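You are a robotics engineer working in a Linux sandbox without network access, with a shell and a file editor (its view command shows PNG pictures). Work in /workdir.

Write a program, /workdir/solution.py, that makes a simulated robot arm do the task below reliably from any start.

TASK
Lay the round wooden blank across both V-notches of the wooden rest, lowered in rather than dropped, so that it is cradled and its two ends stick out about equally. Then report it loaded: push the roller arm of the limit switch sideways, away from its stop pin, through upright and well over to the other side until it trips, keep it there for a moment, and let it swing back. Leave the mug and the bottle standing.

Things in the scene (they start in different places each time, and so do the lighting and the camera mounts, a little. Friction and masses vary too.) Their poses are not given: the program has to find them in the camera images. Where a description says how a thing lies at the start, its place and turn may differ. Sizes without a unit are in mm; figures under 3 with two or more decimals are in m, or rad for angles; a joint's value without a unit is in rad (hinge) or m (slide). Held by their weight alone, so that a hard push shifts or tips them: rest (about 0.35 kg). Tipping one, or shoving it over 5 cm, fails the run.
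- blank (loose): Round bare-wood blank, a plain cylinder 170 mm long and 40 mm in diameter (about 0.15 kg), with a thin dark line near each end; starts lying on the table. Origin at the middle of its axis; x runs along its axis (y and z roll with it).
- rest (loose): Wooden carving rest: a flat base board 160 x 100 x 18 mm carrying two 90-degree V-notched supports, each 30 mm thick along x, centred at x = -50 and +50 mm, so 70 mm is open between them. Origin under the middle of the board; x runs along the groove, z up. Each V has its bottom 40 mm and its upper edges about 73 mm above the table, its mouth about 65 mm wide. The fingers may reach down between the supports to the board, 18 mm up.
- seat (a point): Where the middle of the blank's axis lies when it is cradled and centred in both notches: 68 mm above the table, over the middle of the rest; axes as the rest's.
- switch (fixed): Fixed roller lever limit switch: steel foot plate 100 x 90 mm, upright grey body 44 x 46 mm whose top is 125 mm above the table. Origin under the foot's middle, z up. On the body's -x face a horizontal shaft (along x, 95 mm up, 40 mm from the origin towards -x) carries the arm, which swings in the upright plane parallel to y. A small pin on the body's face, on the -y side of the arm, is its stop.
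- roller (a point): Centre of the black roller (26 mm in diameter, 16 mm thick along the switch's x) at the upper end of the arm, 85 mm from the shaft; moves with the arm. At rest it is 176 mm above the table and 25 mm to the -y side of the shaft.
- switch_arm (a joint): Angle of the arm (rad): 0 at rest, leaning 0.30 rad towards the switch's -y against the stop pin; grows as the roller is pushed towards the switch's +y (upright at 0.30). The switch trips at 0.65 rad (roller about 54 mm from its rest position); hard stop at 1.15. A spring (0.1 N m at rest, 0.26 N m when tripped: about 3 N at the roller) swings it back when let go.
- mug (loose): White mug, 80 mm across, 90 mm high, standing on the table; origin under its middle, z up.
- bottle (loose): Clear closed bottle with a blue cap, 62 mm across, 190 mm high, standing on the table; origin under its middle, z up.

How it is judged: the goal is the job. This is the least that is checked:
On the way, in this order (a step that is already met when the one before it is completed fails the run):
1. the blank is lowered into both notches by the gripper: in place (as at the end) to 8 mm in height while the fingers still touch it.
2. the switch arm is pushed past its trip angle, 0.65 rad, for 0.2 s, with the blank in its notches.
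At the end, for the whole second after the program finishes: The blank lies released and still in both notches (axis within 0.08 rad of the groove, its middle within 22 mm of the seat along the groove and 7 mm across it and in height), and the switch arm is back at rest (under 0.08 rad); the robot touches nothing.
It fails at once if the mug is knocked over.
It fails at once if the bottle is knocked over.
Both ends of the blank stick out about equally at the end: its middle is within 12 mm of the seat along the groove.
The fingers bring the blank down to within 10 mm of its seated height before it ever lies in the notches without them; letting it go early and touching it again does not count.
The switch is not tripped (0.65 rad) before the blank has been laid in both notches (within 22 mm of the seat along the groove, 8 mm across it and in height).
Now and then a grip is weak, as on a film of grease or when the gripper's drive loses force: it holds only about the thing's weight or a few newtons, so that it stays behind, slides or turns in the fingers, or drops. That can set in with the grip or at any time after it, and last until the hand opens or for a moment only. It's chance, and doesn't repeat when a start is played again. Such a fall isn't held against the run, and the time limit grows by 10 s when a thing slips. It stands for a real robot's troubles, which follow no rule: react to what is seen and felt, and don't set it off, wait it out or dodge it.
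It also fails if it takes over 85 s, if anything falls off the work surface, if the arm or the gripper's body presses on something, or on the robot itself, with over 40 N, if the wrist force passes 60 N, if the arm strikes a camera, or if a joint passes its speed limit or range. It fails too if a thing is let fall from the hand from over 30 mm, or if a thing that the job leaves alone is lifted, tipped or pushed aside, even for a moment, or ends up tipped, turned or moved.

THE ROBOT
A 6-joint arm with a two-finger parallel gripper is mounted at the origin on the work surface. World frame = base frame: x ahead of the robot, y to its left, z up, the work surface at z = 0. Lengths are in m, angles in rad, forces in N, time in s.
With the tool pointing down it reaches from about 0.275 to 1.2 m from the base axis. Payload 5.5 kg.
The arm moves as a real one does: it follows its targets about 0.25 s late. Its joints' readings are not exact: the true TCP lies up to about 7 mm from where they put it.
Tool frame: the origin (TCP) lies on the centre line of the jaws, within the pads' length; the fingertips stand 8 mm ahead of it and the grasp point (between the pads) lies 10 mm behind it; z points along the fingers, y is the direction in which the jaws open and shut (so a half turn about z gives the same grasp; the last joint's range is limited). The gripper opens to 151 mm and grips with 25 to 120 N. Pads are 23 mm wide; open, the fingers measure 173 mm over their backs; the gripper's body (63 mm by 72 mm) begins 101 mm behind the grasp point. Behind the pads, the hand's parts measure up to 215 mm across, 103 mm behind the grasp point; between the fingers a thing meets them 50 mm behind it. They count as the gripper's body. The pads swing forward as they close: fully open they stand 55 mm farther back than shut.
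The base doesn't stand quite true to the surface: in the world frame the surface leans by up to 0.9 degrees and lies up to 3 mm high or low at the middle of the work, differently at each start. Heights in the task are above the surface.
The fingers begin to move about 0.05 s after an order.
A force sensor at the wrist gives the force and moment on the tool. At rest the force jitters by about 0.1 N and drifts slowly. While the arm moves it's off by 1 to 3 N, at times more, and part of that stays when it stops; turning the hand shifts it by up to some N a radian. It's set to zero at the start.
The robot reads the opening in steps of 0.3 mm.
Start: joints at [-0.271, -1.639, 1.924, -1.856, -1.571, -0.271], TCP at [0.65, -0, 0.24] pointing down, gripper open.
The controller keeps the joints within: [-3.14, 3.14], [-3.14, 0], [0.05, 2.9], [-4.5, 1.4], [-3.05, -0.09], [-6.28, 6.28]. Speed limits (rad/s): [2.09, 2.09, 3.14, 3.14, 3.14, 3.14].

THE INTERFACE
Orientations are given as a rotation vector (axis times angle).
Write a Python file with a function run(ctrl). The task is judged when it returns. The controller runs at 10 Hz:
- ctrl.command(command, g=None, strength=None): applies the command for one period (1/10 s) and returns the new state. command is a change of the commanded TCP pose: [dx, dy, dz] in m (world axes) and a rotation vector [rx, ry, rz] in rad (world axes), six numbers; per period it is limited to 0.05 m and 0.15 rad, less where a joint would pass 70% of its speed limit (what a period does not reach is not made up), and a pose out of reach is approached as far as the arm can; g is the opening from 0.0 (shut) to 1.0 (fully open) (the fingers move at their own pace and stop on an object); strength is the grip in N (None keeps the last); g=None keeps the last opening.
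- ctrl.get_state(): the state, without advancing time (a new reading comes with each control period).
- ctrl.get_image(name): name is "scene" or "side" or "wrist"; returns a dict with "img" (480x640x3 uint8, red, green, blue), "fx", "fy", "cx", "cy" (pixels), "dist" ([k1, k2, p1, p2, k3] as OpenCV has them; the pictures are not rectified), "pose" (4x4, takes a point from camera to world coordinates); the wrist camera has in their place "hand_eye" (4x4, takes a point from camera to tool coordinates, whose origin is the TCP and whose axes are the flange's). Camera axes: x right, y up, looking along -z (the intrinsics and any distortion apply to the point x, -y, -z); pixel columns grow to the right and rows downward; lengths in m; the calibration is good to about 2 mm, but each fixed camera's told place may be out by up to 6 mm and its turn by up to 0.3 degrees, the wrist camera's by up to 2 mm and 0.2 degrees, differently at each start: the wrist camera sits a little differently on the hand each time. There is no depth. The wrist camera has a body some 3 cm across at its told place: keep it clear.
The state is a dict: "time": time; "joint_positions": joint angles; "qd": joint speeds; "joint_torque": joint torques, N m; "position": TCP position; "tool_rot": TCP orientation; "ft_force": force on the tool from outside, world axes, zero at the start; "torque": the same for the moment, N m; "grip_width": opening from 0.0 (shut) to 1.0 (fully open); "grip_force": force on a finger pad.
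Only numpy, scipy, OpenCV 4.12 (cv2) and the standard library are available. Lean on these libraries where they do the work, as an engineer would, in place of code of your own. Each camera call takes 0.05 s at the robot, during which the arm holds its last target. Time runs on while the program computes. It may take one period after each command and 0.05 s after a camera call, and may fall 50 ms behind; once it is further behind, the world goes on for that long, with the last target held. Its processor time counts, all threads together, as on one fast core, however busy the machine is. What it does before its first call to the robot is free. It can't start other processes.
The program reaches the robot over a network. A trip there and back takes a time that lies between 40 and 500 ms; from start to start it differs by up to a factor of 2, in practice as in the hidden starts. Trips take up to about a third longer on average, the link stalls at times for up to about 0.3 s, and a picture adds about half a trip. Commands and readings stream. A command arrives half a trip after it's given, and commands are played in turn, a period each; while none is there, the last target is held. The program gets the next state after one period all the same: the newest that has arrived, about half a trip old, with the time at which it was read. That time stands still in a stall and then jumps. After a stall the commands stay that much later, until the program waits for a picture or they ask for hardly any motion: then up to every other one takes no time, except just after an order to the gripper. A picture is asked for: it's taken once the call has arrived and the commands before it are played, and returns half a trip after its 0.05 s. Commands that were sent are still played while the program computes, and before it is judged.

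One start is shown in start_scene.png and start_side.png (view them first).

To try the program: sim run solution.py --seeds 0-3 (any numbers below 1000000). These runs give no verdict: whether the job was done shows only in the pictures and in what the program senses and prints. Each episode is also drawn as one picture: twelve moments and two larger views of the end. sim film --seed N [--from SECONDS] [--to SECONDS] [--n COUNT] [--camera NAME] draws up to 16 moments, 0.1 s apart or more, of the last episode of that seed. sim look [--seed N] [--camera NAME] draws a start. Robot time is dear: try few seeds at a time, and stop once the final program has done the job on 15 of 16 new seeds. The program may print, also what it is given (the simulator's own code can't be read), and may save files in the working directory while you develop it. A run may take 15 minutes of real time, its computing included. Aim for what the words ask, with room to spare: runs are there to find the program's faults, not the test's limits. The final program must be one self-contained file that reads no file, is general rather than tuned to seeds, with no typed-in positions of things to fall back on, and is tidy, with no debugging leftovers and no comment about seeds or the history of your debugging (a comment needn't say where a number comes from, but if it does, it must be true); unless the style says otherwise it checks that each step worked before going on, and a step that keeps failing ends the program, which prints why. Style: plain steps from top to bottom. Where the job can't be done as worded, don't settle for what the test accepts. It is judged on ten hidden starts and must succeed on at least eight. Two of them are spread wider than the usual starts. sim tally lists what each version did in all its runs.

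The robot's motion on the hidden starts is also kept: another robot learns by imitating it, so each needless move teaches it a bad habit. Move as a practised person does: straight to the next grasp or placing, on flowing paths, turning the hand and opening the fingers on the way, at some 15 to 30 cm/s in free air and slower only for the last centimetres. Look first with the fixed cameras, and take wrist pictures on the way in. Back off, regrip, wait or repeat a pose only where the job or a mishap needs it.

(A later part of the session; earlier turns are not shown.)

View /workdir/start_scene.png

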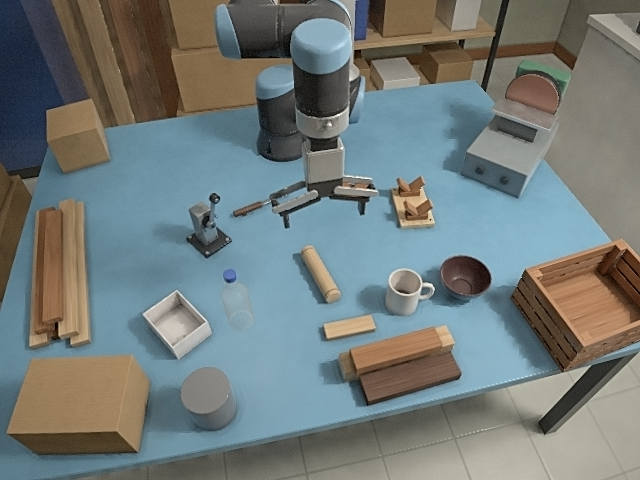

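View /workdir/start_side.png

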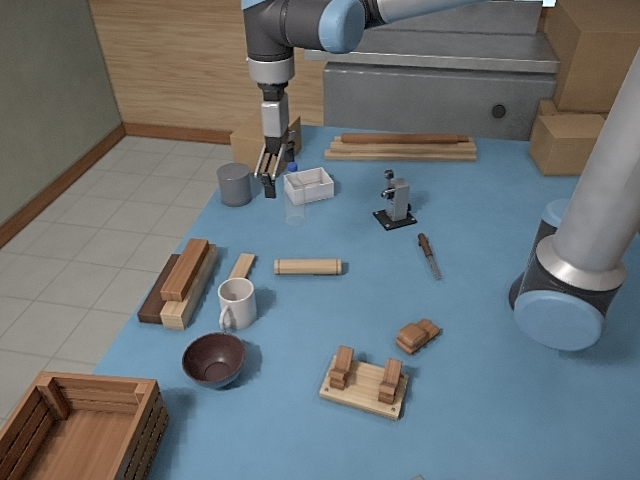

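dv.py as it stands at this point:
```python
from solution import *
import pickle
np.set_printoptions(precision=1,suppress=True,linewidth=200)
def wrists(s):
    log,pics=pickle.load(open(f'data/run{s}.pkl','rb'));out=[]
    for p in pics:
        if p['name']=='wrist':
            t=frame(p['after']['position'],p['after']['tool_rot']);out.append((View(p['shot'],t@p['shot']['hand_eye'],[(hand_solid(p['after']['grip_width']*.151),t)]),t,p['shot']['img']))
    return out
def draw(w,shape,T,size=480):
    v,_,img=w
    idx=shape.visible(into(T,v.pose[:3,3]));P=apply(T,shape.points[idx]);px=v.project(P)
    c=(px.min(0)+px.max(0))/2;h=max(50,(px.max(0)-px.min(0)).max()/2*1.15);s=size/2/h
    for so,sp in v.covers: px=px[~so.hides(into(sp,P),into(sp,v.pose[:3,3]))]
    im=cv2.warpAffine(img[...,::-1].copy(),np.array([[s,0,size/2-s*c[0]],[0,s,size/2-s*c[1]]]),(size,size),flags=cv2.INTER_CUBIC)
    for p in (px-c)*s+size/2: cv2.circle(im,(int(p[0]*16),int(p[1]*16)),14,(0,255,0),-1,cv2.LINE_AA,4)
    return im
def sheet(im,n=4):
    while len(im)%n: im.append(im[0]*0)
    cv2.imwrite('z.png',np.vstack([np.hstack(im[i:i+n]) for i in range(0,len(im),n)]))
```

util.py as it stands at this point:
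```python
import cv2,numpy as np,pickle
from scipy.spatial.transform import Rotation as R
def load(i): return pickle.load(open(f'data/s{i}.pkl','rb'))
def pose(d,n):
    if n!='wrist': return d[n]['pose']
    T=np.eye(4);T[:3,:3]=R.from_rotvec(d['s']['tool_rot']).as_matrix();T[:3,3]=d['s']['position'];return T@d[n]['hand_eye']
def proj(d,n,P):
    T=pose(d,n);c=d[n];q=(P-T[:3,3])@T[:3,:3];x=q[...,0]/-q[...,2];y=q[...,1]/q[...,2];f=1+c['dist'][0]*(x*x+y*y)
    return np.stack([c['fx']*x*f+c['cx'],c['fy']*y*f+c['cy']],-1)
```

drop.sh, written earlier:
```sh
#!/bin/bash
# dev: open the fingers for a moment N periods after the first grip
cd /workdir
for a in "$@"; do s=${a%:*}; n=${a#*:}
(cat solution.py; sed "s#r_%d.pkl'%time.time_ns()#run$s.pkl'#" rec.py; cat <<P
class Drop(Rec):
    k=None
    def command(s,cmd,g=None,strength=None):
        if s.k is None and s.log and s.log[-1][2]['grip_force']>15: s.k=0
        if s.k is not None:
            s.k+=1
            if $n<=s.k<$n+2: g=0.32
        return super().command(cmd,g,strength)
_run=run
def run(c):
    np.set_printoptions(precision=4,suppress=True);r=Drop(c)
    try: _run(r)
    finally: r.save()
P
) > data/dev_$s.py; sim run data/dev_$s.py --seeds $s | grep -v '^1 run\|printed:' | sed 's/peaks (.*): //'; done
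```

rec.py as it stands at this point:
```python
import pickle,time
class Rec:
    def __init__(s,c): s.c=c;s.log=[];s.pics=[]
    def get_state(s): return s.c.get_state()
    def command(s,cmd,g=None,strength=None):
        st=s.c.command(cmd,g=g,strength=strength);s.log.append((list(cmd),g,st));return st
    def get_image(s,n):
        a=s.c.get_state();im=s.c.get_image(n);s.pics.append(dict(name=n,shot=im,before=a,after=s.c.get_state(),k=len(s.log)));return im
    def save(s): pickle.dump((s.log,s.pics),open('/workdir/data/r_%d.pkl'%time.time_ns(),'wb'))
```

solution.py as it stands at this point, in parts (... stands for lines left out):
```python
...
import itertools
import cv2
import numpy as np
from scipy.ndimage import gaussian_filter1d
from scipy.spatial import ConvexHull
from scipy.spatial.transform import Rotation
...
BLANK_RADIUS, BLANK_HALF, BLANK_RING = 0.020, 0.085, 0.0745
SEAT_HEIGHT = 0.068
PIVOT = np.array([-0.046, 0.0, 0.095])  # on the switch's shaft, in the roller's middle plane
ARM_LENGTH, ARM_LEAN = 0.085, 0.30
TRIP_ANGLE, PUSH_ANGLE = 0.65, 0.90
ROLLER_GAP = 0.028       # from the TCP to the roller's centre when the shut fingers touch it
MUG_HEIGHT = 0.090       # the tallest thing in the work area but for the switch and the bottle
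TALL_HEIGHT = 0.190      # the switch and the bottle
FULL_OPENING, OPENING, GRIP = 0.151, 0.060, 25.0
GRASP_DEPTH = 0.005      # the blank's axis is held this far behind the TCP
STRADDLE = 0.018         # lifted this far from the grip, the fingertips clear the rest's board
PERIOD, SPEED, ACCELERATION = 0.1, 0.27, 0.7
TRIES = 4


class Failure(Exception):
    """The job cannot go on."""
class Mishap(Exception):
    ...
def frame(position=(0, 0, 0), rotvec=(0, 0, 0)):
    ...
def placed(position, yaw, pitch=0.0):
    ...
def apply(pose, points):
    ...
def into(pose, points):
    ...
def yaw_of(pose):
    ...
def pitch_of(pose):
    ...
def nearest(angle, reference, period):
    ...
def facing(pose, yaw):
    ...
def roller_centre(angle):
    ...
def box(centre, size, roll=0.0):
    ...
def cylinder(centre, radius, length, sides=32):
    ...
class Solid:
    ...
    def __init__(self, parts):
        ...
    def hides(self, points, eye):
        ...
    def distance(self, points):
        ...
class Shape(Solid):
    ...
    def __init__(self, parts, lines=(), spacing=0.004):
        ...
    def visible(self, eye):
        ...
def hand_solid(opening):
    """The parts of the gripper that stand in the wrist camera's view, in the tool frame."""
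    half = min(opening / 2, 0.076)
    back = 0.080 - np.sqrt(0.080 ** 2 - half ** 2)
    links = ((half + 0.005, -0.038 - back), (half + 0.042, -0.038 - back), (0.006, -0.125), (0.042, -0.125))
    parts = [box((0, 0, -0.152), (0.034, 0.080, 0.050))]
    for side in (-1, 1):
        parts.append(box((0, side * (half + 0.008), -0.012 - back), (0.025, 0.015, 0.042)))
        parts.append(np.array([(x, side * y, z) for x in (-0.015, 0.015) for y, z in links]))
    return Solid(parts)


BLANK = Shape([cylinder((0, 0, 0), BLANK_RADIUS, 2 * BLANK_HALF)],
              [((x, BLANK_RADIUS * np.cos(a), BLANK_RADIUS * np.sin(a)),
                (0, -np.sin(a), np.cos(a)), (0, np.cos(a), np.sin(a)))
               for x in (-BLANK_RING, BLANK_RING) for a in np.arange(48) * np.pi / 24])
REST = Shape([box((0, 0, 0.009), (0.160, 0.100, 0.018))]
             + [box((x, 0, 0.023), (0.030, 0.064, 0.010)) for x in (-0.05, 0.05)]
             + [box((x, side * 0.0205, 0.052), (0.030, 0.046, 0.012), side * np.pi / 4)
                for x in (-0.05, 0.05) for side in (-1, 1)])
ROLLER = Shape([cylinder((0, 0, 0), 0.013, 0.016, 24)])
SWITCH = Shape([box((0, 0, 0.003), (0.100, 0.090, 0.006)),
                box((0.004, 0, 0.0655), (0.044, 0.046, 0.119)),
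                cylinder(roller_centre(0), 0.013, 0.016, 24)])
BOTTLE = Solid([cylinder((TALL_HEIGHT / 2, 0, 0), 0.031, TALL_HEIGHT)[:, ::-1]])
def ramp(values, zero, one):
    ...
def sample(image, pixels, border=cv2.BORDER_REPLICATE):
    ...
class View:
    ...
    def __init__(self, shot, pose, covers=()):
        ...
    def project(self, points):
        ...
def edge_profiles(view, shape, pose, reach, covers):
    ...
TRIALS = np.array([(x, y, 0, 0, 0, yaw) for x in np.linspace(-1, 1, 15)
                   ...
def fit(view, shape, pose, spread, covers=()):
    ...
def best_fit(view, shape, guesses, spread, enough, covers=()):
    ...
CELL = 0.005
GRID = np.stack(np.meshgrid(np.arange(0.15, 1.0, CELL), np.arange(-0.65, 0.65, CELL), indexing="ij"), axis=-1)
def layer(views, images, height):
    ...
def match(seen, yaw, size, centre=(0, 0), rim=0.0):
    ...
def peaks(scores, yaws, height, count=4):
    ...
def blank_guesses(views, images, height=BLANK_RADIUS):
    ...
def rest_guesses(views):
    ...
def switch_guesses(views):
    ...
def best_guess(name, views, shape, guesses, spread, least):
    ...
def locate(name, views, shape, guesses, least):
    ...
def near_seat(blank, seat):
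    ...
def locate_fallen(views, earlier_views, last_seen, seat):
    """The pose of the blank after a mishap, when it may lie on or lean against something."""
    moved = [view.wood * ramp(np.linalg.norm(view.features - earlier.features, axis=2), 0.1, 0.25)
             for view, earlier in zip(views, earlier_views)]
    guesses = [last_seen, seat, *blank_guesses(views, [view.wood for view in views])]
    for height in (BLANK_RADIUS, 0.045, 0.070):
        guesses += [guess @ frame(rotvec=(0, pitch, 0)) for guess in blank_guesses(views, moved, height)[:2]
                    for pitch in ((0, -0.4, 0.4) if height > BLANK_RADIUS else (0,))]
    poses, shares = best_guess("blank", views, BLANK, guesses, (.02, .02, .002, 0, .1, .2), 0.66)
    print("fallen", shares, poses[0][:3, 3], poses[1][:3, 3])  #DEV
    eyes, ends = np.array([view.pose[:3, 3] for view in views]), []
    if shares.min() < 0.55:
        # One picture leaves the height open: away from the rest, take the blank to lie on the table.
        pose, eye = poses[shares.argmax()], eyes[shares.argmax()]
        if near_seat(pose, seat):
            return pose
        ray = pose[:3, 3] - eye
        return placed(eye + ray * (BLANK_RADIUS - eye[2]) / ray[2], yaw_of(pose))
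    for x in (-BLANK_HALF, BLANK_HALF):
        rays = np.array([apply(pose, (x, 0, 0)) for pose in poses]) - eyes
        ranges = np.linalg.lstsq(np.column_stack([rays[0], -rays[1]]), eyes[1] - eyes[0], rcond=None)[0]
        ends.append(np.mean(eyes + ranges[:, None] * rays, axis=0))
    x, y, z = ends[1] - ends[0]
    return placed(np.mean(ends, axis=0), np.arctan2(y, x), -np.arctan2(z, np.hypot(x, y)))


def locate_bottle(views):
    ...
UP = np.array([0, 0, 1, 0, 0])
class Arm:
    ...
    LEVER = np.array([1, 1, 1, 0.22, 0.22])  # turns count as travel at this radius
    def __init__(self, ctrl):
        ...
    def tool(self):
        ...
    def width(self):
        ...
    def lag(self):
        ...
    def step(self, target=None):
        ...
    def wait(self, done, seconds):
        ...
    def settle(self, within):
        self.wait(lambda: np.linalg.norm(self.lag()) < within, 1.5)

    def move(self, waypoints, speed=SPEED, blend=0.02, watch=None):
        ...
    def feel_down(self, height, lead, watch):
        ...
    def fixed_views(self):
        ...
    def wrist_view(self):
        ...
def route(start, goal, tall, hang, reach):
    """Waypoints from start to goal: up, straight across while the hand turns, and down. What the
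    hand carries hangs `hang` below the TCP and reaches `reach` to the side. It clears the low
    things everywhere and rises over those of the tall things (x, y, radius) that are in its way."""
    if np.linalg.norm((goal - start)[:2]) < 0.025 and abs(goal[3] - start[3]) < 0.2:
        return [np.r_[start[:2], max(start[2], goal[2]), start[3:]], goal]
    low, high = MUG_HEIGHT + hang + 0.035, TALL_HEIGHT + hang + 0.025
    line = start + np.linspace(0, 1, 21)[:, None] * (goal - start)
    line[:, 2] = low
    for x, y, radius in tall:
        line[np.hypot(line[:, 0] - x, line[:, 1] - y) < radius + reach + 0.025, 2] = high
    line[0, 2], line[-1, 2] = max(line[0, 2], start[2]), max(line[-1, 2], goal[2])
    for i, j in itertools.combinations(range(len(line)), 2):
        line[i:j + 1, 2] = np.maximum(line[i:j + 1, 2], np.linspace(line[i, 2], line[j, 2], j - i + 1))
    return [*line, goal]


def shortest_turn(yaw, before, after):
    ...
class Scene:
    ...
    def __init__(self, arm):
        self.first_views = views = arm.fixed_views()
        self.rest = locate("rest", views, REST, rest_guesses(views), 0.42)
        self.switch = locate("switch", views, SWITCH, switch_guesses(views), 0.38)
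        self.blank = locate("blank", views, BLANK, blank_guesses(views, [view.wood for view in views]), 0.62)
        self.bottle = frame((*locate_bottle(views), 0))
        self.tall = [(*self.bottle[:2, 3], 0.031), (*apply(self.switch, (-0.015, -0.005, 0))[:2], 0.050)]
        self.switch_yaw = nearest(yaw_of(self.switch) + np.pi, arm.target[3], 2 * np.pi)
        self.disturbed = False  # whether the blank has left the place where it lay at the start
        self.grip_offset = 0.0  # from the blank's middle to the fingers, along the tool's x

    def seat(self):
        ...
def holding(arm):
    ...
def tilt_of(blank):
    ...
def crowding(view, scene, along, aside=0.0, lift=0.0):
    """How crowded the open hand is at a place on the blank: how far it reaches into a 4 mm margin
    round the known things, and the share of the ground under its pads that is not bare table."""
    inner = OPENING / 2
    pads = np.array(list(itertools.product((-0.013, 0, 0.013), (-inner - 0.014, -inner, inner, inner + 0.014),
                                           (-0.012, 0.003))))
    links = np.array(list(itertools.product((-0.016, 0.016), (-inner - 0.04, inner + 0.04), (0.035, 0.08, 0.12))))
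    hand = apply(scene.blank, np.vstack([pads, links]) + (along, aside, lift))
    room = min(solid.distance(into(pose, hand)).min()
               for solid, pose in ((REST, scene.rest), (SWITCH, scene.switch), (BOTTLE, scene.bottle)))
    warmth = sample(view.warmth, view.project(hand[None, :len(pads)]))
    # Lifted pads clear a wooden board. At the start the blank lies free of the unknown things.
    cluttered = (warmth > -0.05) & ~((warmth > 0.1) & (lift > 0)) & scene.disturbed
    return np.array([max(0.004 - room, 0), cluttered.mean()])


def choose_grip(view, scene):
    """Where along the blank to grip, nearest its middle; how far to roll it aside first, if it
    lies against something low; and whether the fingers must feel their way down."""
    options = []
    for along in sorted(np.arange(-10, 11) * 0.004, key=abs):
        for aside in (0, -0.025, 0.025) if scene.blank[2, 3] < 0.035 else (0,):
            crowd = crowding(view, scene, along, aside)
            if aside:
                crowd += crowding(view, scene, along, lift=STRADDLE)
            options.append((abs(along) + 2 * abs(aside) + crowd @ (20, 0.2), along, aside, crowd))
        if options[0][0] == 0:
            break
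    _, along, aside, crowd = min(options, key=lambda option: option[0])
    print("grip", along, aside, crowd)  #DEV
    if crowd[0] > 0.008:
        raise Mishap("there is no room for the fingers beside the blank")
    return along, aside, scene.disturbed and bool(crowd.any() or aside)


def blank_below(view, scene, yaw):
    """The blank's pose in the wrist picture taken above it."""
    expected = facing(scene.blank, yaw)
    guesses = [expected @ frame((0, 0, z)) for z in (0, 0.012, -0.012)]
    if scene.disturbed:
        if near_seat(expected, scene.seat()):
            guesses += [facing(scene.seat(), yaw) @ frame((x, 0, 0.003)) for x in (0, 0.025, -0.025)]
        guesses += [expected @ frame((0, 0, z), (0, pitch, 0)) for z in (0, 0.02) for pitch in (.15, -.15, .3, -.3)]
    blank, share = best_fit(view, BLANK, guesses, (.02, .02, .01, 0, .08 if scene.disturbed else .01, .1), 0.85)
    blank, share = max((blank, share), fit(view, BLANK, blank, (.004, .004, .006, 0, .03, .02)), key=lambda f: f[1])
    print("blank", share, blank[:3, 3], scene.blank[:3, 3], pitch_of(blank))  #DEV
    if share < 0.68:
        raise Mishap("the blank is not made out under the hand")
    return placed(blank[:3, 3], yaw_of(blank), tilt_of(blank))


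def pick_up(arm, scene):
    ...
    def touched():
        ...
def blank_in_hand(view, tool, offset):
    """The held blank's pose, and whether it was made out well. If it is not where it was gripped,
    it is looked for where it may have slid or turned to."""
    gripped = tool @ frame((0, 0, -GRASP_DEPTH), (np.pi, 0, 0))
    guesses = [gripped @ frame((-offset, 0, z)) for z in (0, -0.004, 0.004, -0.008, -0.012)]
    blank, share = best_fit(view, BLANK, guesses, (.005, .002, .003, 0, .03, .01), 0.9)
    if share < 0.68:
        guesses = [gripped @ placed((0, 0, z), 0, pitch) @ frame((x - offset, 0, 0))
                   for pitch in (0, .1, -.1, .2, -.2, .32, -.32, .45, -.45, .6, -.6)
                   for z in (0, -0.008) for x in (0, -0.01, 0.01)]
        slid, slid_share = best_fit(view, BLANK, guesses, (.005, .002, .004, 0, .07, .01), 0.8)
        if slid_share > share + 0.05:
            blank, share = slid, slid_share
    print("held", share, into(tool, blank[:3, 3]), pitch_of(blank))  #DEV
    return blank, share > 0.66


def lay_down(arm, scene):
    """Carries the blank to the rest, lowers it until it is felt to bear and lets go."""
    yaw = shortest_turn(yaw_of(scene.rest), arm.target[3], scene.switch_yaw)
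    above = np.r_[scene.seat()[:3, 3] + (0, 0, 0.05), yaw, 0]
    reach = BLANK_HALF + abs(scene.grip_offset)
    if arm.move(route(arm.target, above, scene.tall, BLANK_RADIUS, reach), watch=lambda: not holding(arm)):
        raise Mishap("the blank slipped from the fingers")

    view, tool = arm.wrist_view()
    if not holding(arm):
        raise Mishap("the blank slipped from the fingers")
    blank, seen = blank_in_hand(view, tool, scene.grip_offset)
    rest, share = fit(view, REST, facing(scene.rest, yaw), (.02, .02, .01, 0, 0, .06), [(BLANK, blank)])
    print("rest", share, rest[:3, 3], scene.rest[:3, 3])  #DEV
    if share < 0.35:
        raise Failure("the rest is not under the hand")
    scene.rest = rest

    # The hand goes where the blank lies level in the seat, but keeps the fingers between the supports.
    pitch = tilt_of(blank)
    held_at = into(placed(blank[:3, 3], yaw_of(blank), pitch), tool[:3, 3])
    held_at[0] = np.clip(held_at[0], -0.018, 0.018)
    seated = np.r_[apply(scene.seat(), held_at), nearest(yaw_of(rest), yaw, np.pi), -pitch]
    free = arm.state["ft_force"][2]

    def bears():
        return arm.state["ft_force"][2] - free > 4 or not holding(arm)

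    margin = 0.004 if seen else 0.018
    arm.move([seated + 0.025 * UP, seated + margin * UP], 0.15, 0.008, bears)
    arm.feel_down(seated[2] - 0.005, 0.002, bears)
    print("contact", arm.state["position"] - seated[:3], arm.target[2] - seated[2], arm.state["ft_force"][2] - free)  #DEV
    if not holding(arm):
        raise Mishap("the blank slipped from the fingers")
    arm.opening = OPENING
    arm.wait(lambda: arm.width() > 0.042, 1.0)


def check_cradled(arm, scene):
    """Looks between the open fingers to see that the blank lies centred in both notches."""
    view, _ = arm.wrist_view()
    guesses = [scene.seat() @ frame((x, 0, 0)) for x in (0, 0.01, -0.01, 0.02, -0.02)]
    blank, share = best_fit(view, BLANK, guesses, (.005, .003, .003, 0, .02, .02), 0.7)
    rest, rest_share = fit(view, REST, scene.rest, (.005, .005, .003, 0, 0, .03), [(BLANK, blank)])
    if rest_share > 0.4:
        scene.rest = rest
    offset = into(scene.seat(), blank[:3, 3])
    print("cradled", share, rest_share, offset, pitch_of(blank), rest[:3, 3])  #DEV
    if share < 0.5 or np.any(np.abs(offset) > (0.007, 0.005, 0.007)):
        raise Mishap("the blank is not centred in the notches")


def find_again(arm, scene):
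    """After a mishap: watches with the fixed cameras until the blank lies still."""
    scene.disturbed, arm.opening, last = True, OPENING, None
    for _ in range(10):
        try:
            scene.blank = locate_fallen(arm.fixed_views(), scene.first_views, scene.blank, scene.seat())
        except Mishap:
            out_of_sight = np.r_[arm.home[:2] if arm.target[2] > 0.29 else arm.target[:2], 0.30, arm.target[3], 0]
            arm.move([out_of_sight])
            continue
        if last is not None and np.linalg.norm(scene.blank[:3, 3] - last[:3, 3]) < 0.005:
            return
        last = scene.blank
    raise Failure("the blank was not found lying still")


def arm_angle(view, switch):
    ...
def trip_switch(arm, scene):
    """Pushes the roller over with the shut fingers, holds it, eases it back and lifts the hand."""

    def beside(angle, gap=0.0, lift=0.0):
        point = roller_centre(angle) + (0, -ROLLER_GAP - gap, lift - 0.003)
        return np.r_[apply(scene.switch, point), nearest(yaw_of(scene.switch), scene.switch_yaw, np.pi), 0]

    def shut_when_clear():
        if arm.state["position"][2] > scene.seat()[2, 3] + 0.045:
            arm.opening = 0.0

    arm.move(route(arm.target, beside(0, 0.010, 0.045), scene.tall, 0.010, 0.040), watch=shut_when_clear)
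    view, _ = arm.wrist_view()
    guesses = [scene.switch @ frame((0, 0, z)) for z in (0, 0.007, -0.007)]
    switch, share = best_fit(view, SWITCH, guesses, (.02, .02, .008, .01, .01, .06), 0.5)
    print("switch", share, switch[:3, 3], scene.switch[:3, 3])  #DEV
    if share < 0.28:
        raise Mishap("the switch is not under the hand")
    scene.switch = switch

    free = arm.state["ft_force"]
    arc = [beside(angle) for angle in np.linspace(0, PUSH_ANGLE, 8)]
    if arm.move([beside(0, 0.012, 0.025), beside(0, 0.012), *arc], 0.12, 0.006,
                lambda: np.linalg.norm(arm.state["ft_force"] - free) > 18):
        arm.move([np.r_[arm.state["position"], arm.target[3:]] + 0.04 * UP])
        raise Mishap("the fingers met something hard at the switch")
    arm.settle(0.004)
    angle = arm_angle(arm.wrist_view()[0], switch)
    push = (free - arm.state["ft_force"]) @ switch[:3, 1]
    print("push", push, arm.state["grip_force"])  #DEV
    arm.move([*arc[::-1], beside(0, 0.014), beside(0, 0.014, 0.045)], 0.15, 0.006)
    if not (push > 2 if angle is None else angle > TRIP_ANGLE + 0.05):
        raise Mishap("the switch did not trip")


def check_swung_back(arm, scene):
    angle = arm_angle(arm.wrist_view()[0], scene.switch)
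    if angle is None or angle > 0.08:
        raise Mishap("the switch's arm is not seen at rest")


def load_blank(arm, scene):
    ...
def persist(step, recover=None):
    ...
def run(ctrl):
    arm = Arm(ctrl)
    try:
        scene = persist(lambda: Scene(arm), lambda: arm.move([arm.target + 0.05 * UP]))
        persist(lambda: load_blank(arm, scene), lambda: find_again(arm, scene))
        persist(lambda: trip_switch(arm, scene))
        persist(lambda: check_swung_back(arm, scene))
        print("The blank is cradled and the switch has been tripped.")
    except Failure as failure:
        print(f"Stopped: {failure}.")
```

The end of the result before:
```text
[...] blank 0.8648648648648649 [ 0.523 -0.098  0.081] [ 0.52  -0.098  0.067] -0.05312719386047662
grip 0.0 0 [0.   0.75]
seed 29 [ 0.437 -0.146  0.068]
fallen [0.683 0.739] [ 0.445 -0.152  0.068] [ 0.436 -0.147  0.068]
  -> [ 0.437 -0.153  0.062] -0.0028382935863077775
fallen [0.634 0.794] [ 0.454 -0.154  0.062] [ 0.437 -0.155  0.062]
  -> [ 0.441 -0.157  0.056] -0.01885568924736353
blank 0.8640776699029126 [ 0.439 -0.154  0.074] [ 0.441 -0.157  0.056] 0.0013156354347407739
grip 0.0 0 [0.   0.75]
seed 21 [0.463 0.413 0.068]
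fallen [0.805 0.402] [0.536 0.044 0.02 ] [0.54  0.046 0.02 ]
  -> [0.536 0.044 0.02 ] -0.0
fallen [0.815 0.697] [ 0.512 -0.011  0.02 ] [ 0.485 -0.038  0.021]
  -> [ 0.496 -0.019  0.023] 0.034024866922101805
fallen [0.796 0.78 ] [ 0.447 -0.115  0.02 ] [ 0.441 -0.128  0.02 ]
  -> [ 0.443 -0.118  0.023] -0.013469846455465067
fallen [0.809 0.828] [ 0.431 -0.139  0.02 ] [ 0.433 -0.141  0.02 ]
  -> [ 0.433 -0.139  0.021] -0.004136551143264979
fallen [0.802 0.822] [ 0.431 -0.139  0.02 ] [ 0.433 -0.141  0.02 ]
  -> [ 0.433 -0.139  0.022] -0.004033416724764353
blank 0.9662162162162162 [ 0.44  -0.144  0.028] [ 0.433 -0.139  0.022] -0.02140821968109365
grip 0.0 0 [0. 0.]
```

```bash
cd /workdir; python3 - <<'E'
s=open('solution.py').read()
def rep(a,b):
    global s
    assert s.count(a)==1,a
    s=s.replace(a,b)
rep('''    # Lifted pads clear a wooden board. At the start the blank lies free of the unknown things.
    cluttered = (warmth > -0.05) & ~((warmth > 0.1) & (lift > 0)) & scene.disturbed
''','''    # Pads well above the table clear a wooden board. At the start the blank lies free of clutter.
    over_board = (warmth > 0.05) & (scene.blank[2, 3] + lift > 0.035)
    cluttered = (warmth > -0.05) & ~over_board & scene.disturbed
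''')
open('solution.py','w').write(s)
E
./drop.sh 29:30 28:14
s=27; (cat solution.py; sed "s#r_%d.pkl'%time.time_ns()#run$s.pkl'#" rec.py; cat <<'P'
_lay=lay_down
def lay_down(arm,scene):
    global lay_down
    lay_down=_lay
    yaw=nearest(yaw_of(scene.rest),arm.target[3],np.pi);p=apply(scene.rest,(0.005,0.080,0.05))
    arm.move(route(arm.target,np.r_[p,yaw,0],scene.tall,.02,.085));arm.settle(.002)
    f=arm.state['ft_force'][2];arm.feel_down(0,.003,lambda:arm.state['ft_force'][2]-f>4);arm.opening=.046;arm.wait(lambda:False,.4);arm.move([arm.target+.12*UP]);raise Mishap('test')
_run=run
def run(c):
    np.set_printoptions(precision=4,suppress=True);r=Rec(c)
    try: _run(r)
    finally: r.save()
P
) > data/dev_$s.py; sim run data/dev_$s.py --seeds $s
```

```text
seed 29: ran (31.65 s, 2.75 s of it while the program computed)
  {'wrist_N': 8.63, 'joint_speed': 0.29}
    blank 0.8783783783783784 [0.4793 0.3826 0.0189] [0.4813 0.3831 0.02  ] -0.0025418385557635674
    grip 0.0 0 [0. 0.]
    Try 1: the blank slipped from the fingers.
    fallen [0.6832 0.7394] [ 0.4447 -0.152   0.0679] [ 0.4359 -0.1469  0.0678]
    fallen [0.6335 0.7939] [ 0.4539 -0.1539  0.062 ] [ 0.437 -0.155  0.062]
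    fallen [0.6335 0.8182] [ 0.4477 -0.1538  0.0556] [ 0.4379 -0.1639  0.0558]
    blank 0.8445945945945946 [ 0.4385 -0.1524  0.0747] [ 0.4414 -0.1564  0.056 ] -0.0032548312980081296
    grip 0.0 0 [0.    0.125]
    held 0.7619047619047619 [-0.0006  0.0022  0.0009] 0.008753955656676615
    rest 0.7115384615384616 [ 0.4352 -0.1534  0.0066] [ 0.4369 -0.1464  0.    ]
    contact [-0.0001  0.0001 -0.0044] -0.0050000000000000044 0.24659369856392255
    cradled 0.7982456140350878 0.6919191919191919 [ 0.0011  0.0006 -0.0004] -0.008412371452010702 [ 0.4352 -0.1537  0.008 ]
    switch 0.5358851674641149 [ 0.3642 -0.4362  0.0043] [ 0.3651 -0.4306  0.    ]
    roller 0.8260869565217391 0.9130336209881644
    push 3.599775426598875 2.669232878834009
    roller 0.6976744186046512 -0.00033110460646007533
    The blank is cradled and the switch has been tripped.
seed 29 drawn, picture: /workdir/pics/film_46_29.png
seed 28: ran (29.46 s, 1.67 s of it while the program computed)
  {'wrist_N': 23.38, 'joint_speed': 0.33}
    blank 0.9932432432432432 [0.5952 0.0714 0.0279] [0.5901 0.0748 0.02  ] -0.030955482946295486
    grip 0.0 0 [0. 0.]
    Try 1: the blank slipped from the fingers.
    fallen [0.8187 0.8855] [ 0.5544 -0.0271  0.0201] [ 0.5643 -0.056   0.0201]
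    fallen [0.8125 0.9042] [ 0.562  -0.0479  0.0199] [ 0.5643 -0.0563  0.0199]
    fallen [0.8    0.8494] [ 0.5652 -0.0483  0.0243] [ 0.5628 -0.0511  0.0243]
    blank 0.972972972972973 [ 0.568  -0.0566  0.0276] [ 0.5636 -0.0492  0.0243] -0.032757264046157045
    grip 0.0 0 [0. 0.]
    held 0.7425742574257426 [ 0.0001 -0.     -0.0047] -0.02545939478702158
    rest 0.7516778523489933 [ 0.5253 -0.2349  0.0056] [ 0.5224 -0.2294  0.    ]
    contact [ 0.0001 -0.0001  0.0021] 0.00022358494115645722 5.444432962161115
    cradled 0.8849557522123894 0.6183574879227053 [0.0002 0.     0.0019] -0.01586264423212055 [ 0.5255 -0.2355  0.0051]
    switch 0.5215311004784688 [0.5559 0.3754 0.0078] [0.5513 0.3806 0.    ]
    roller 0.8235294117647058 0.8147688946487963
    push 3.7705602722056892 2.2526383213698864
    roller 0.5813953488372093 -0.0030714549223559984
    The blank is cradled and the switch has been tripped.
seed 28 drawn, picture: /workdir/pics/film_47_28.png
seed 27: ran (41.65 s, 2.66 s of it while the program computed)
  peaks (forces smoothed over 0.04 s; joint_speed as a share of its limit): {'wrist_N': 21.7, 'joint_speed': 0.21}
  printed:
    blank 0.9932432432432432 [0.5862 0.3912 0.0311] [0.5819 0.3935 0.02  ] -0.02945435476860954
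    grip 0.0 0 [0. 0.]
    Try 1: test.
    fallen [0.8457 0.7117] [0.5883 0.055  0.0199] [0.5789 0.0507 0.0197]
    fallen [0.8457 0.6687] [0.5882 0.055  0.0199] [0.5788 0.0509 0.0197]
    blank 0.9864864864864865 [0.5862 0.0486 0.0272] [0.5819 0.0531 0.0174] -0.024935111289733383
    grip 0.0 -0.025 [0.  0.5]
    held 0.6699029126213593 [-0.0008  0.0022 -0.0022] 0.003255204357637121
    rest 0.6257309941520468 [0.6218 0.1236 0.0085] [0.6184 0.1254 0.    ]
    contact [ 0.      0.     -0.0017] -0.0033697405940868036 7.06196219117427
    cradled 0.808695652173913 0.6 [ 0.0013 -0.0007  0.0005] -0.01942172700681219 [0.6223 0.1244 0.0079]
    switch 0.5281385281385281 [ 0.5006 -0.1676  0.0027] [ 0.5029 -0.1605  0.    ]
    roller 0.75 0.8423212366669113
    push 3.446062001311543 2.2304818220436573
    roller 0.5348837209302325 0.008061821887980769
    The blank is cradled and the switch has been tripped.
seed 27 drawn, picture: /workdir/pics/film_48_27.png
1 run
```

```bash
cd /workdir; cat > t9.py <<'E'
from dv import *
import solution,glob,io,contextlib
def mk(n): return Shape([cylinder((0,0,0),.02,.17)],[((x,.02*np.cos(a),.02*np.sin(a)),(0,-np.sin(a),np.cos(a)),(0,np.cos(a),np.sin(a))) for x in (-BLANK_RING,BLANK_RING) for a in np.arange(n)*2*np.pi/n])
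im=[]
for s in (3,8,14,15,20,21,24,25,26,27,28,29):
    log,pics=pickle.load(open(f'data/run{s}.pkl','rb'));P=[p for p in pics if p['name']=='wrist']
    for w,p in zip(wrists(s),P):
        if p['after']['grip_force']>15:
            o=''
            for n in (48,96,160):
                solution.BLANK=mk(n)
                with contextlib.redirect_stdout(io.StringIO()) as f: T,ok=blank_in_hand(w[0],w[1],0)
                o+='  | %s %s %.3f'%(f.getvalue().split()[1][:4],into(w[1],T[:3,3])*1e3,pitch_of(T))
                if s in(27,29) and n!=96: im.append(draw(w,solution.BLANK,T,600))
            print(s,o)
sheet(im)
E
python3 t9.py
```

View /workdir/z.png

```text
3   | 0.88 [ 0.   0.2 -3.5] -0.021  | 0.90 [-0.1  0.3 -3.2] -0.020  | 0.91 [-0.   0.3 -3.5] -0.021
8   | 0.87 [ 0.6  0.1 -3.1] 0.007  | 0.9 [ 0.6  0.1 -3.1] 0.007  | 0.91 [ 0.6  0.1 -3.1] 0.007
14   | 0.80 [ 0.7  0.8 -6. ] -0.013  | 0.82 [ 0.7  0.8 -6. ] -0.013  | 0.86 [ 0.7  0.8 -5.9] -0.012
15   | 0.83 [ 0.4 -1.5 -3.6] -0.004  | 0.85 [ 0.4 -1.5 -3.6] -0.004  | 0.88 [ 0.4 -1.5 -3.6] -0.004
20   | 0.85 [ 0.6  0.6 -3.9] -0.019  | 0.87 [ 0.5  0.6 -4. ] -0.019  | 0.89 [ 0.6  0.5 -4.1] -0.019
21   | 0.80 [-0.2  1.1  2.2] -0.001  | 0.83 [-0.3  1.1  2.1] 0.000  | 0.85 [0.1 1.  1.1] -0.008
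24   | 0.8 [ 7.5 -1.  -3.6] -0.010  | 0.84 [ 7.5 -0.9 -3.5] -0.010  | 0.86 [ 7.4 -0.9 -3. ] -0.006
25   | 0.69 [-0.3 -0.1  5. ] -0.037  | 0.83 [-2.1 -0.6  1.1] 0.040  | 0.85 [-2.1 -0.6  1.2] 0.041
26   | 0.89 [ 1.  -0.  -6.2] -0.006  | 0.92 [ 0.8  0.1 -5.4] -0.001  | 0.90 [ 0.8  0.1 -5.4] -0.001
27   | 0.66 [-0.8  2.2 -2.2] 0.003  | 0.68 [-0.7  2.3 -1.9] -0.002  | 0.76 [-0.1  2.1 -3.6] -0.016
28   | 0.74 [ 0.1 -0.  -4.7] -0.025  | 0.77 [ 0.1 -0.  -4.6] -0.026  | 0.77 [ 0.2 -0.1 -5.5] -0.026
29   | 0.76 [-0.6  2.2  0.9] 0.009  | 0.77 [ 0.8  0.7 -6.5] -0.014  | 0.82 [ 0.8  0.7 -6.4] -0.014
```

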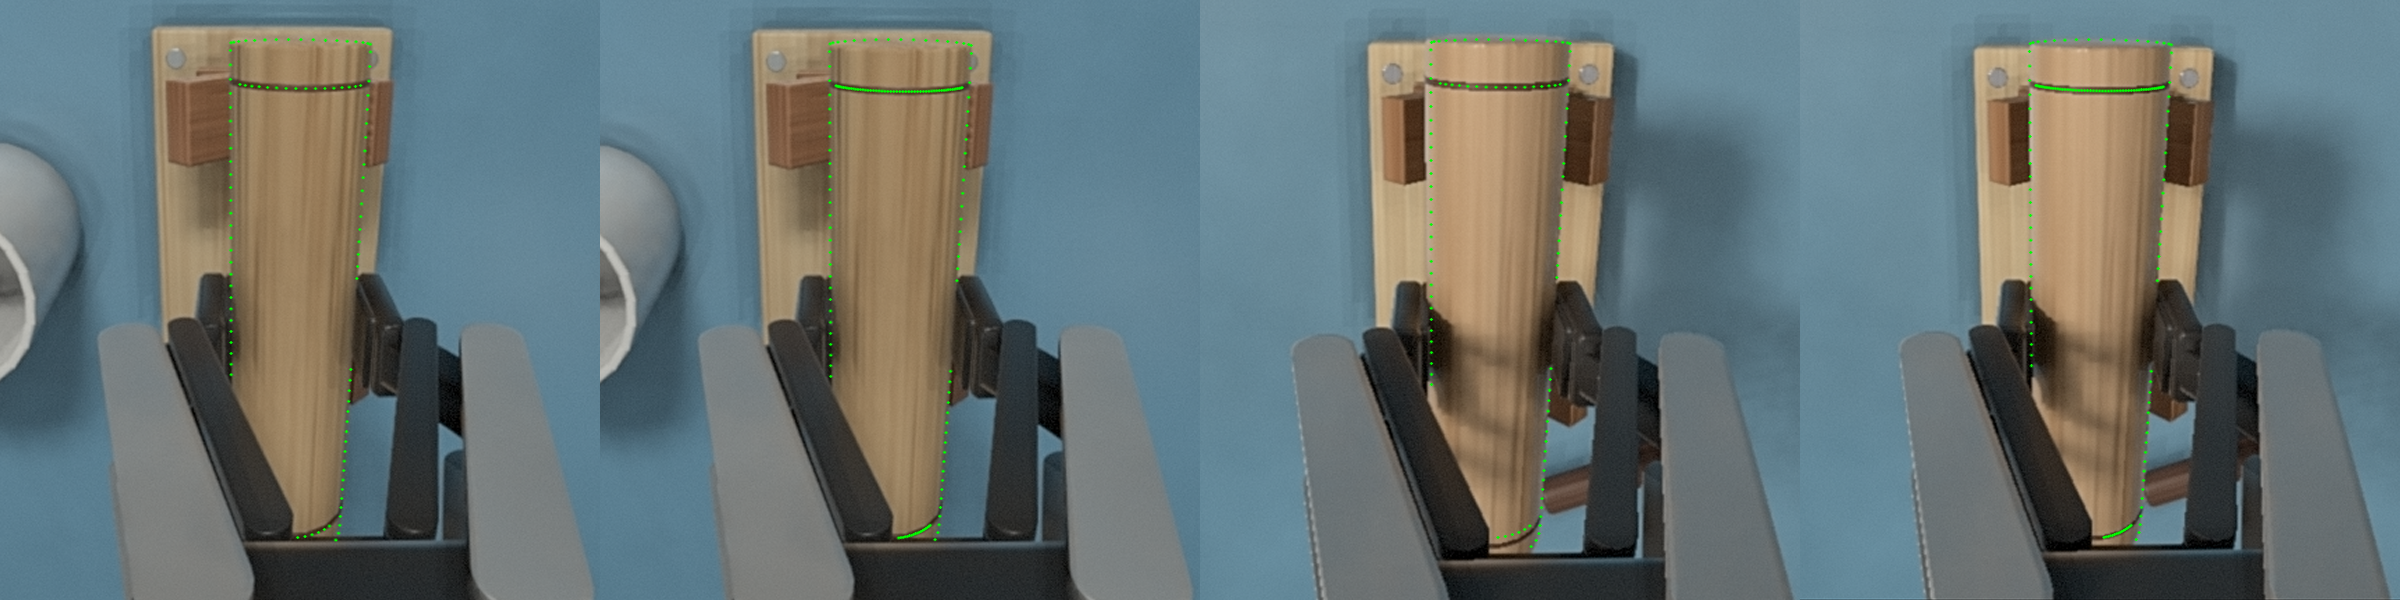

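```bash
cd /workdir; python3 - <<'E'
s=open('solution.py').read()
def rep(a,b,n=1):
    global s
    assert s.count(a)==n,(a,s.count(a))
    s=s.replace(a,b)
a=s.index("BLANK = Shape(");b=s.index("REST = Shape(")
s=s[:a]+'''def blank_shape(ring_points):
    rings = [((x, BLANK_RADIUS * np.cos(a), BLANK_RADIUS * np.sin(a)),
              (0, -np.sin(a), np.cos(a)), (0, np.cos(a), np.sin(a)))
             for x in (-BLANK_RING, BLANK_RING) for a in np.arange(ring_points) * 2 * np.pi / ring_points]
    return Shape([cylinder((0, 0, 0), BLANK_RADIUS, 2 * BLANK_HALF)], rings)


# From close by the dark rings get more weight: unlike the sides, they cannot be taken for wood grain.
BLANK_AFAR, BLANK = blank_shape(48), blank_shape(160)
'''+s[b:]
rep('"blank", views, BLANK,','"blank", views, BLANK_AFAR,',2)
rep("GRASP_DEPTH = 0.005 ","GRASP_DEPTH = 0.004 ")
rep("STRADDLE = 0.018 ","STRADDLE = 0.014 ")
rep("(scene.blank[2, 3] + lift > 0.035)","(lift > 0 or scene.blank[2, 3] > 0.04)")
rep("if scene.blank[2, 3] < 0.035 else","if scene.blank[2, 3] < 0.04 else")
rep('''    blank, share = best_fit(view, BLANK, guesses, (.02, .02, .01, 0, .08 if scene.disturbed else .01, .1), 0.85)
    blank, share = max((blank, share), fit(view, BLANK, blank, (.004, .004, .006, 0, .03, .02)), key=lambda f: f[1])
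''','''    blank, share = best_fit(view, BLANK, guesses, (.02, .02, .01, 0, .08 if scene.disturbed else .01, .1), 0.85)
    if share < 0.85:
        guesses = [blank @ frame((0, 0, z)) for z in (0, 0.005, -0.005)]
        blank, share = best_fit(view, BLANK, guesses, (.004, .004, .004, 0, .02, .02), 0.85)
''')
rep("    if share < 0.68:\n        guesses = [gripped","    if share < 0.7:\n        guesses = [gripped")
rep("return blank, share > 0.66","return blank, share > 0.7")
rep("seated[2] - 0.005, 0.002","seated[2] - 0.008, 0.002")
rep("np.linspace(0, 1, 21)","np.linspace(0, 1, 33)")
rep("scene.tall, 0.010, 0.040)","scene.tall, 0.010, 0.060)")
rep("last[:3, 3]) < 0.005","last[:3, 3]) < 0.007")
rep('''        self.wait(lambda: np.linalg.norm(self.lag()) < within, 1.5)
''','''        if not self.wait(lambda: np.linalg.norm(self.lag()) < within, 2.0) and np.linalg.norm(self.lag()) > 0.015:
            raise Failure("the arm does not reach its target")
''')
rep('''    guesses = [scene.seat() @ frame((x, 0, 0)) for x in (0, 0.01, -0.01, 0.02, -0.02)]
    blank, share = best_fit(view, BLANK, guesses, (.005, .003, .003, 0, .02, .02), 0.7)''','''    guesses = [scene.seat() @ frame((x, 0, z)) for x in (0, 0.01, -0.01, 0.02, -0.02) for z in (0, 0.003)]
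    blank, share = best_fit(view, BLANK, guesses, (.005, .003, .003, 0, .02, .02), 0.75)''')
rep('''        raise Mishap("the blank is not centred in the notches")
''','''        raise Mishap("the blank is not centred in the notches")
    print(f"The blank is cradled, {1000 * abs(offset[0]):.1f} mm from centred.")
''')
rep('''        raise Mishap("the switch did not trip")
''','''        raise Mishap("the switch did not trip")
    print(f"The switch was tripped with {push:.1f} N" + ("." if angle is None else f", its arm at {angle:.2f} rad."))
''')
rep('''        raise Mishap("the switch's arm is not seen at rest")
''','''        raise Mishap("the switch's arm is not seen at rest")
    print("The switch's arm is back at rest.")
''')
rep('''        print("The blank is cradled and the switch has been tripped.")
''','')
open('dev_solution.py','w').write(s)
open('solution.py','w').write(''.join(l for l in s.splitlines(True) if '#DEV' not in l))
E
cat > t10.py <<'E'
from util import load
from solution import *
import pickle,glob
D=[[load(i)[n] for n in('scene','side')] for i in range(24)]+[[p['shot'] for p in pickle.load(open(f'data/run{s}.pkl','rb'))[1][:2]] for s in range(24,30)]
for i,d in enumerate(D):
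    V=[View(x,x['pose']) for x in d]
    sc=match(layer(V,[v.deep_blue for v in V],.182),0,(.025,.025),rim=1.);m=sc.max();j=np.unravel_index(sc.argmax(),sc.shape);cv2.circle(sc,(int(j[1]),int(j[0])),12,-9,-1)
    o='%d bottle %.2f next %.2f'%(i,m,sc.max())
    for n,sh,g,l in (('rest',REST,rest_guesses,.42),('sw',SWITCH,switch_guesses,.38),('blank',BLANK_AFAR,lambda V:blank_guesses(V,[v.wood for v in V]),.62)):
        T=locate(n,V,sh,g(V),l);o+=' | %s %s'%(n,best_guess(n,V,sh,g(V),(.015,.015,0,0,0,.15),l)[1].round(2))
        for v in V:
            try: o+=' ok' if np.linalg.norm((U:=locate(n,[v],sh,g([v]),l))[:3,3]-T[:3,3])<.025 and abs(np.sin((yaw_of(U)-yaw_of(T))/(2 if n=='sw' else 1)))<.1 else ' WRONG'
            except Mishap: o+=' none'
    print(o)
E
python3 t10.py; awk 'length>120' solution.py; wc -l solution.py
```

```text
0 bottle 0.91 next 0.03 | rest [0.72 0.75] ok ok | sw [0.73 0.71] WRONG ok | blank [0.83 0.81] ok ok
1 bottle 0.86 next 0.02 | rest [0.68 0.73] ok ok | sw [0.64 0.78] WRONG ok | blank [0.76 0.85] ok ok
2 bottle 0.60 next 0.05 | rest [0.71 0.68] ok ok | sw [0.7  0.71] ok ok | blank [0.78 0.87] ok ok
3 bottle 0.91 next 0.07 | rest [0.65 0.68] ok ok | sw [0.72 0.61] ok ok | blank [0.83 0.83] ok ok
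4 bottle 0.55 next 0.06 | rest [0.7  0.71] ok ok | sw [0.75 0.66] ok ok | blank [0.75 0.9 ] ok ok
5 bottle 0.92 next 0.05 | rest [0.76 0.71] ok ok | sw [0.71 0.76] ok ok | blank [0.81 0.9 ] ok ok
6 bottle 0.59 next 0.05 | rest [0.66 0.68] ok ok | sw [0.58 0.68] none ok | blank [0.75 0.82] ok ok
7 bottle 0.83 next 0.03 | rest [0.67 0.7 ] ok ok | sw [0.7  0.67] ok ok | blank [0.87 0.75] ok ok
8 bottle 0.56 next 0.12 | rest [0.69 0.71] ok ok | sw [0.7  0.57] ok ok | blank [0.73 0.89] ok ok
9 bottle 0.57 next 0.10 | rest [0.65 0.62] ok ok | sw [0.74 0.66] ok ok | blank [0.81 0.81] ok ok
10 bottle 0.45 next 0.07 | rest [0.62 0.63] ok none | sw [0.75 0.64] ok ok | blank [0.8  0.72] ok ok
11 bottle 0.81 next 0.16 | rest [0.75 0.57] ok ok | sw [0.74 0.63] WRONG ok | blank [0.78 0.91] ok ok
12 bottle 0.88 next 0.04 | rest [0.65 0.65] ok ok | sw [0.76 0.69] ok ok | blank [0.81 0.8 ] ok ok
13 bottle 0.95 next 0.11 | rest [0.75 0.67] ok ok | sw [0.69 0.63] ok ok | blank [0.77 0.79] ok ok
14 bottle 0.83 next 0.03 | rest [0.66 0.68] ok ok | sw [0.67 0.71] ok ok | blank [0.84 0.71] ok ok
15 bottle 0.87 next 0.02 | rest [0.69 0.68] ok ok | sw [0.72 0.66] ok ok | blank [0.73 0.92] ok ok
16 bottle 0.75 next 0.06 | rest [0.68 0.69] ok ok | sw [0.76 0.68] ok ok | blank [0.83 0.92] ok ok
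17 bottle 0.71 next 0.08 | rest [0.78 0.78] ok ok | sw [0.74 0.69] ok ok | blank [0.72 0.89] ok ok
18 bottle 0.92 next 0.06 | rest [0.71 0.81] ok ok | sw [0.54 0.62] ok ok | blank [0.81 0.88] ok ok
19 bottle 0.78 next 0.10 | rest [0.78 0.77] ok ok | sw [0.77 0.7 ] ok ok | blank [0.79 0.93] ok ok
20 bottle 0.78 next 0.04 | rest [0.69 0.64] ok ok | sw [0.7  0.66] ok ok | blank [0.7  0.99] ok ok
21 bottle 0.95 next 0.03 | rest [0.72 0.66] ok ok | sw [0.62 0.69] ok ok | blank [0.85 0.8 ] ok ok
22 bottle 0.90 next 0.01 | rest [0.7  0.71] ok ok | sw [0.74 0.77] WRONG ok | blank [0.8  0.63] ok ok
23 bottle 0.74 next 0.09 | rest [0.61 0.69] ok ok | sw [0.73 0.68] ok ok | blank [0.75 0.93] ok ok
24 bottle 0.91 next 0.05 | rest [0.71 0.71] ok ok | sw [0.74 0.67] ok ok | blank [0.83 0.92] ok ok
25 bottle 0.62 next 0.01 | rest [0.59 0.74] ok ok | sw [0.72 0.61] none ok | blank [0.82 0.78] ok ok
26 bottle 0.48 next 0.02 | rest [0.73 0.66] ok ok | sw [0.65 0.65] ok ok | blank [0.86 0.78] ok ok
27 bottle 0.83 next 0.04 | rest [0.66 0.62] ok ok | sw [0.73 0.68] ok ok | blank [0.8  0.95] ok ok
28 bottle 0.92 next 0.04 | rest [0.68 0.71] ok ok | sw [0.69 0.66] ok ok | blank [0.78 0.87] ok ok
29 bottle 0.90 next 0.02 | rest [0.73 0.67] ok ok | sw [0.75 0.64] ok ok | blank [0.82 0.88] ok ok
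    grasp = np.r_[apply(blank, (scene.grip_offset, 0, -GRASP_DEPTH)), nearest(yaw_of(blank), yaw, np.pi), pitch_of(blank)]
824 solution.py
```

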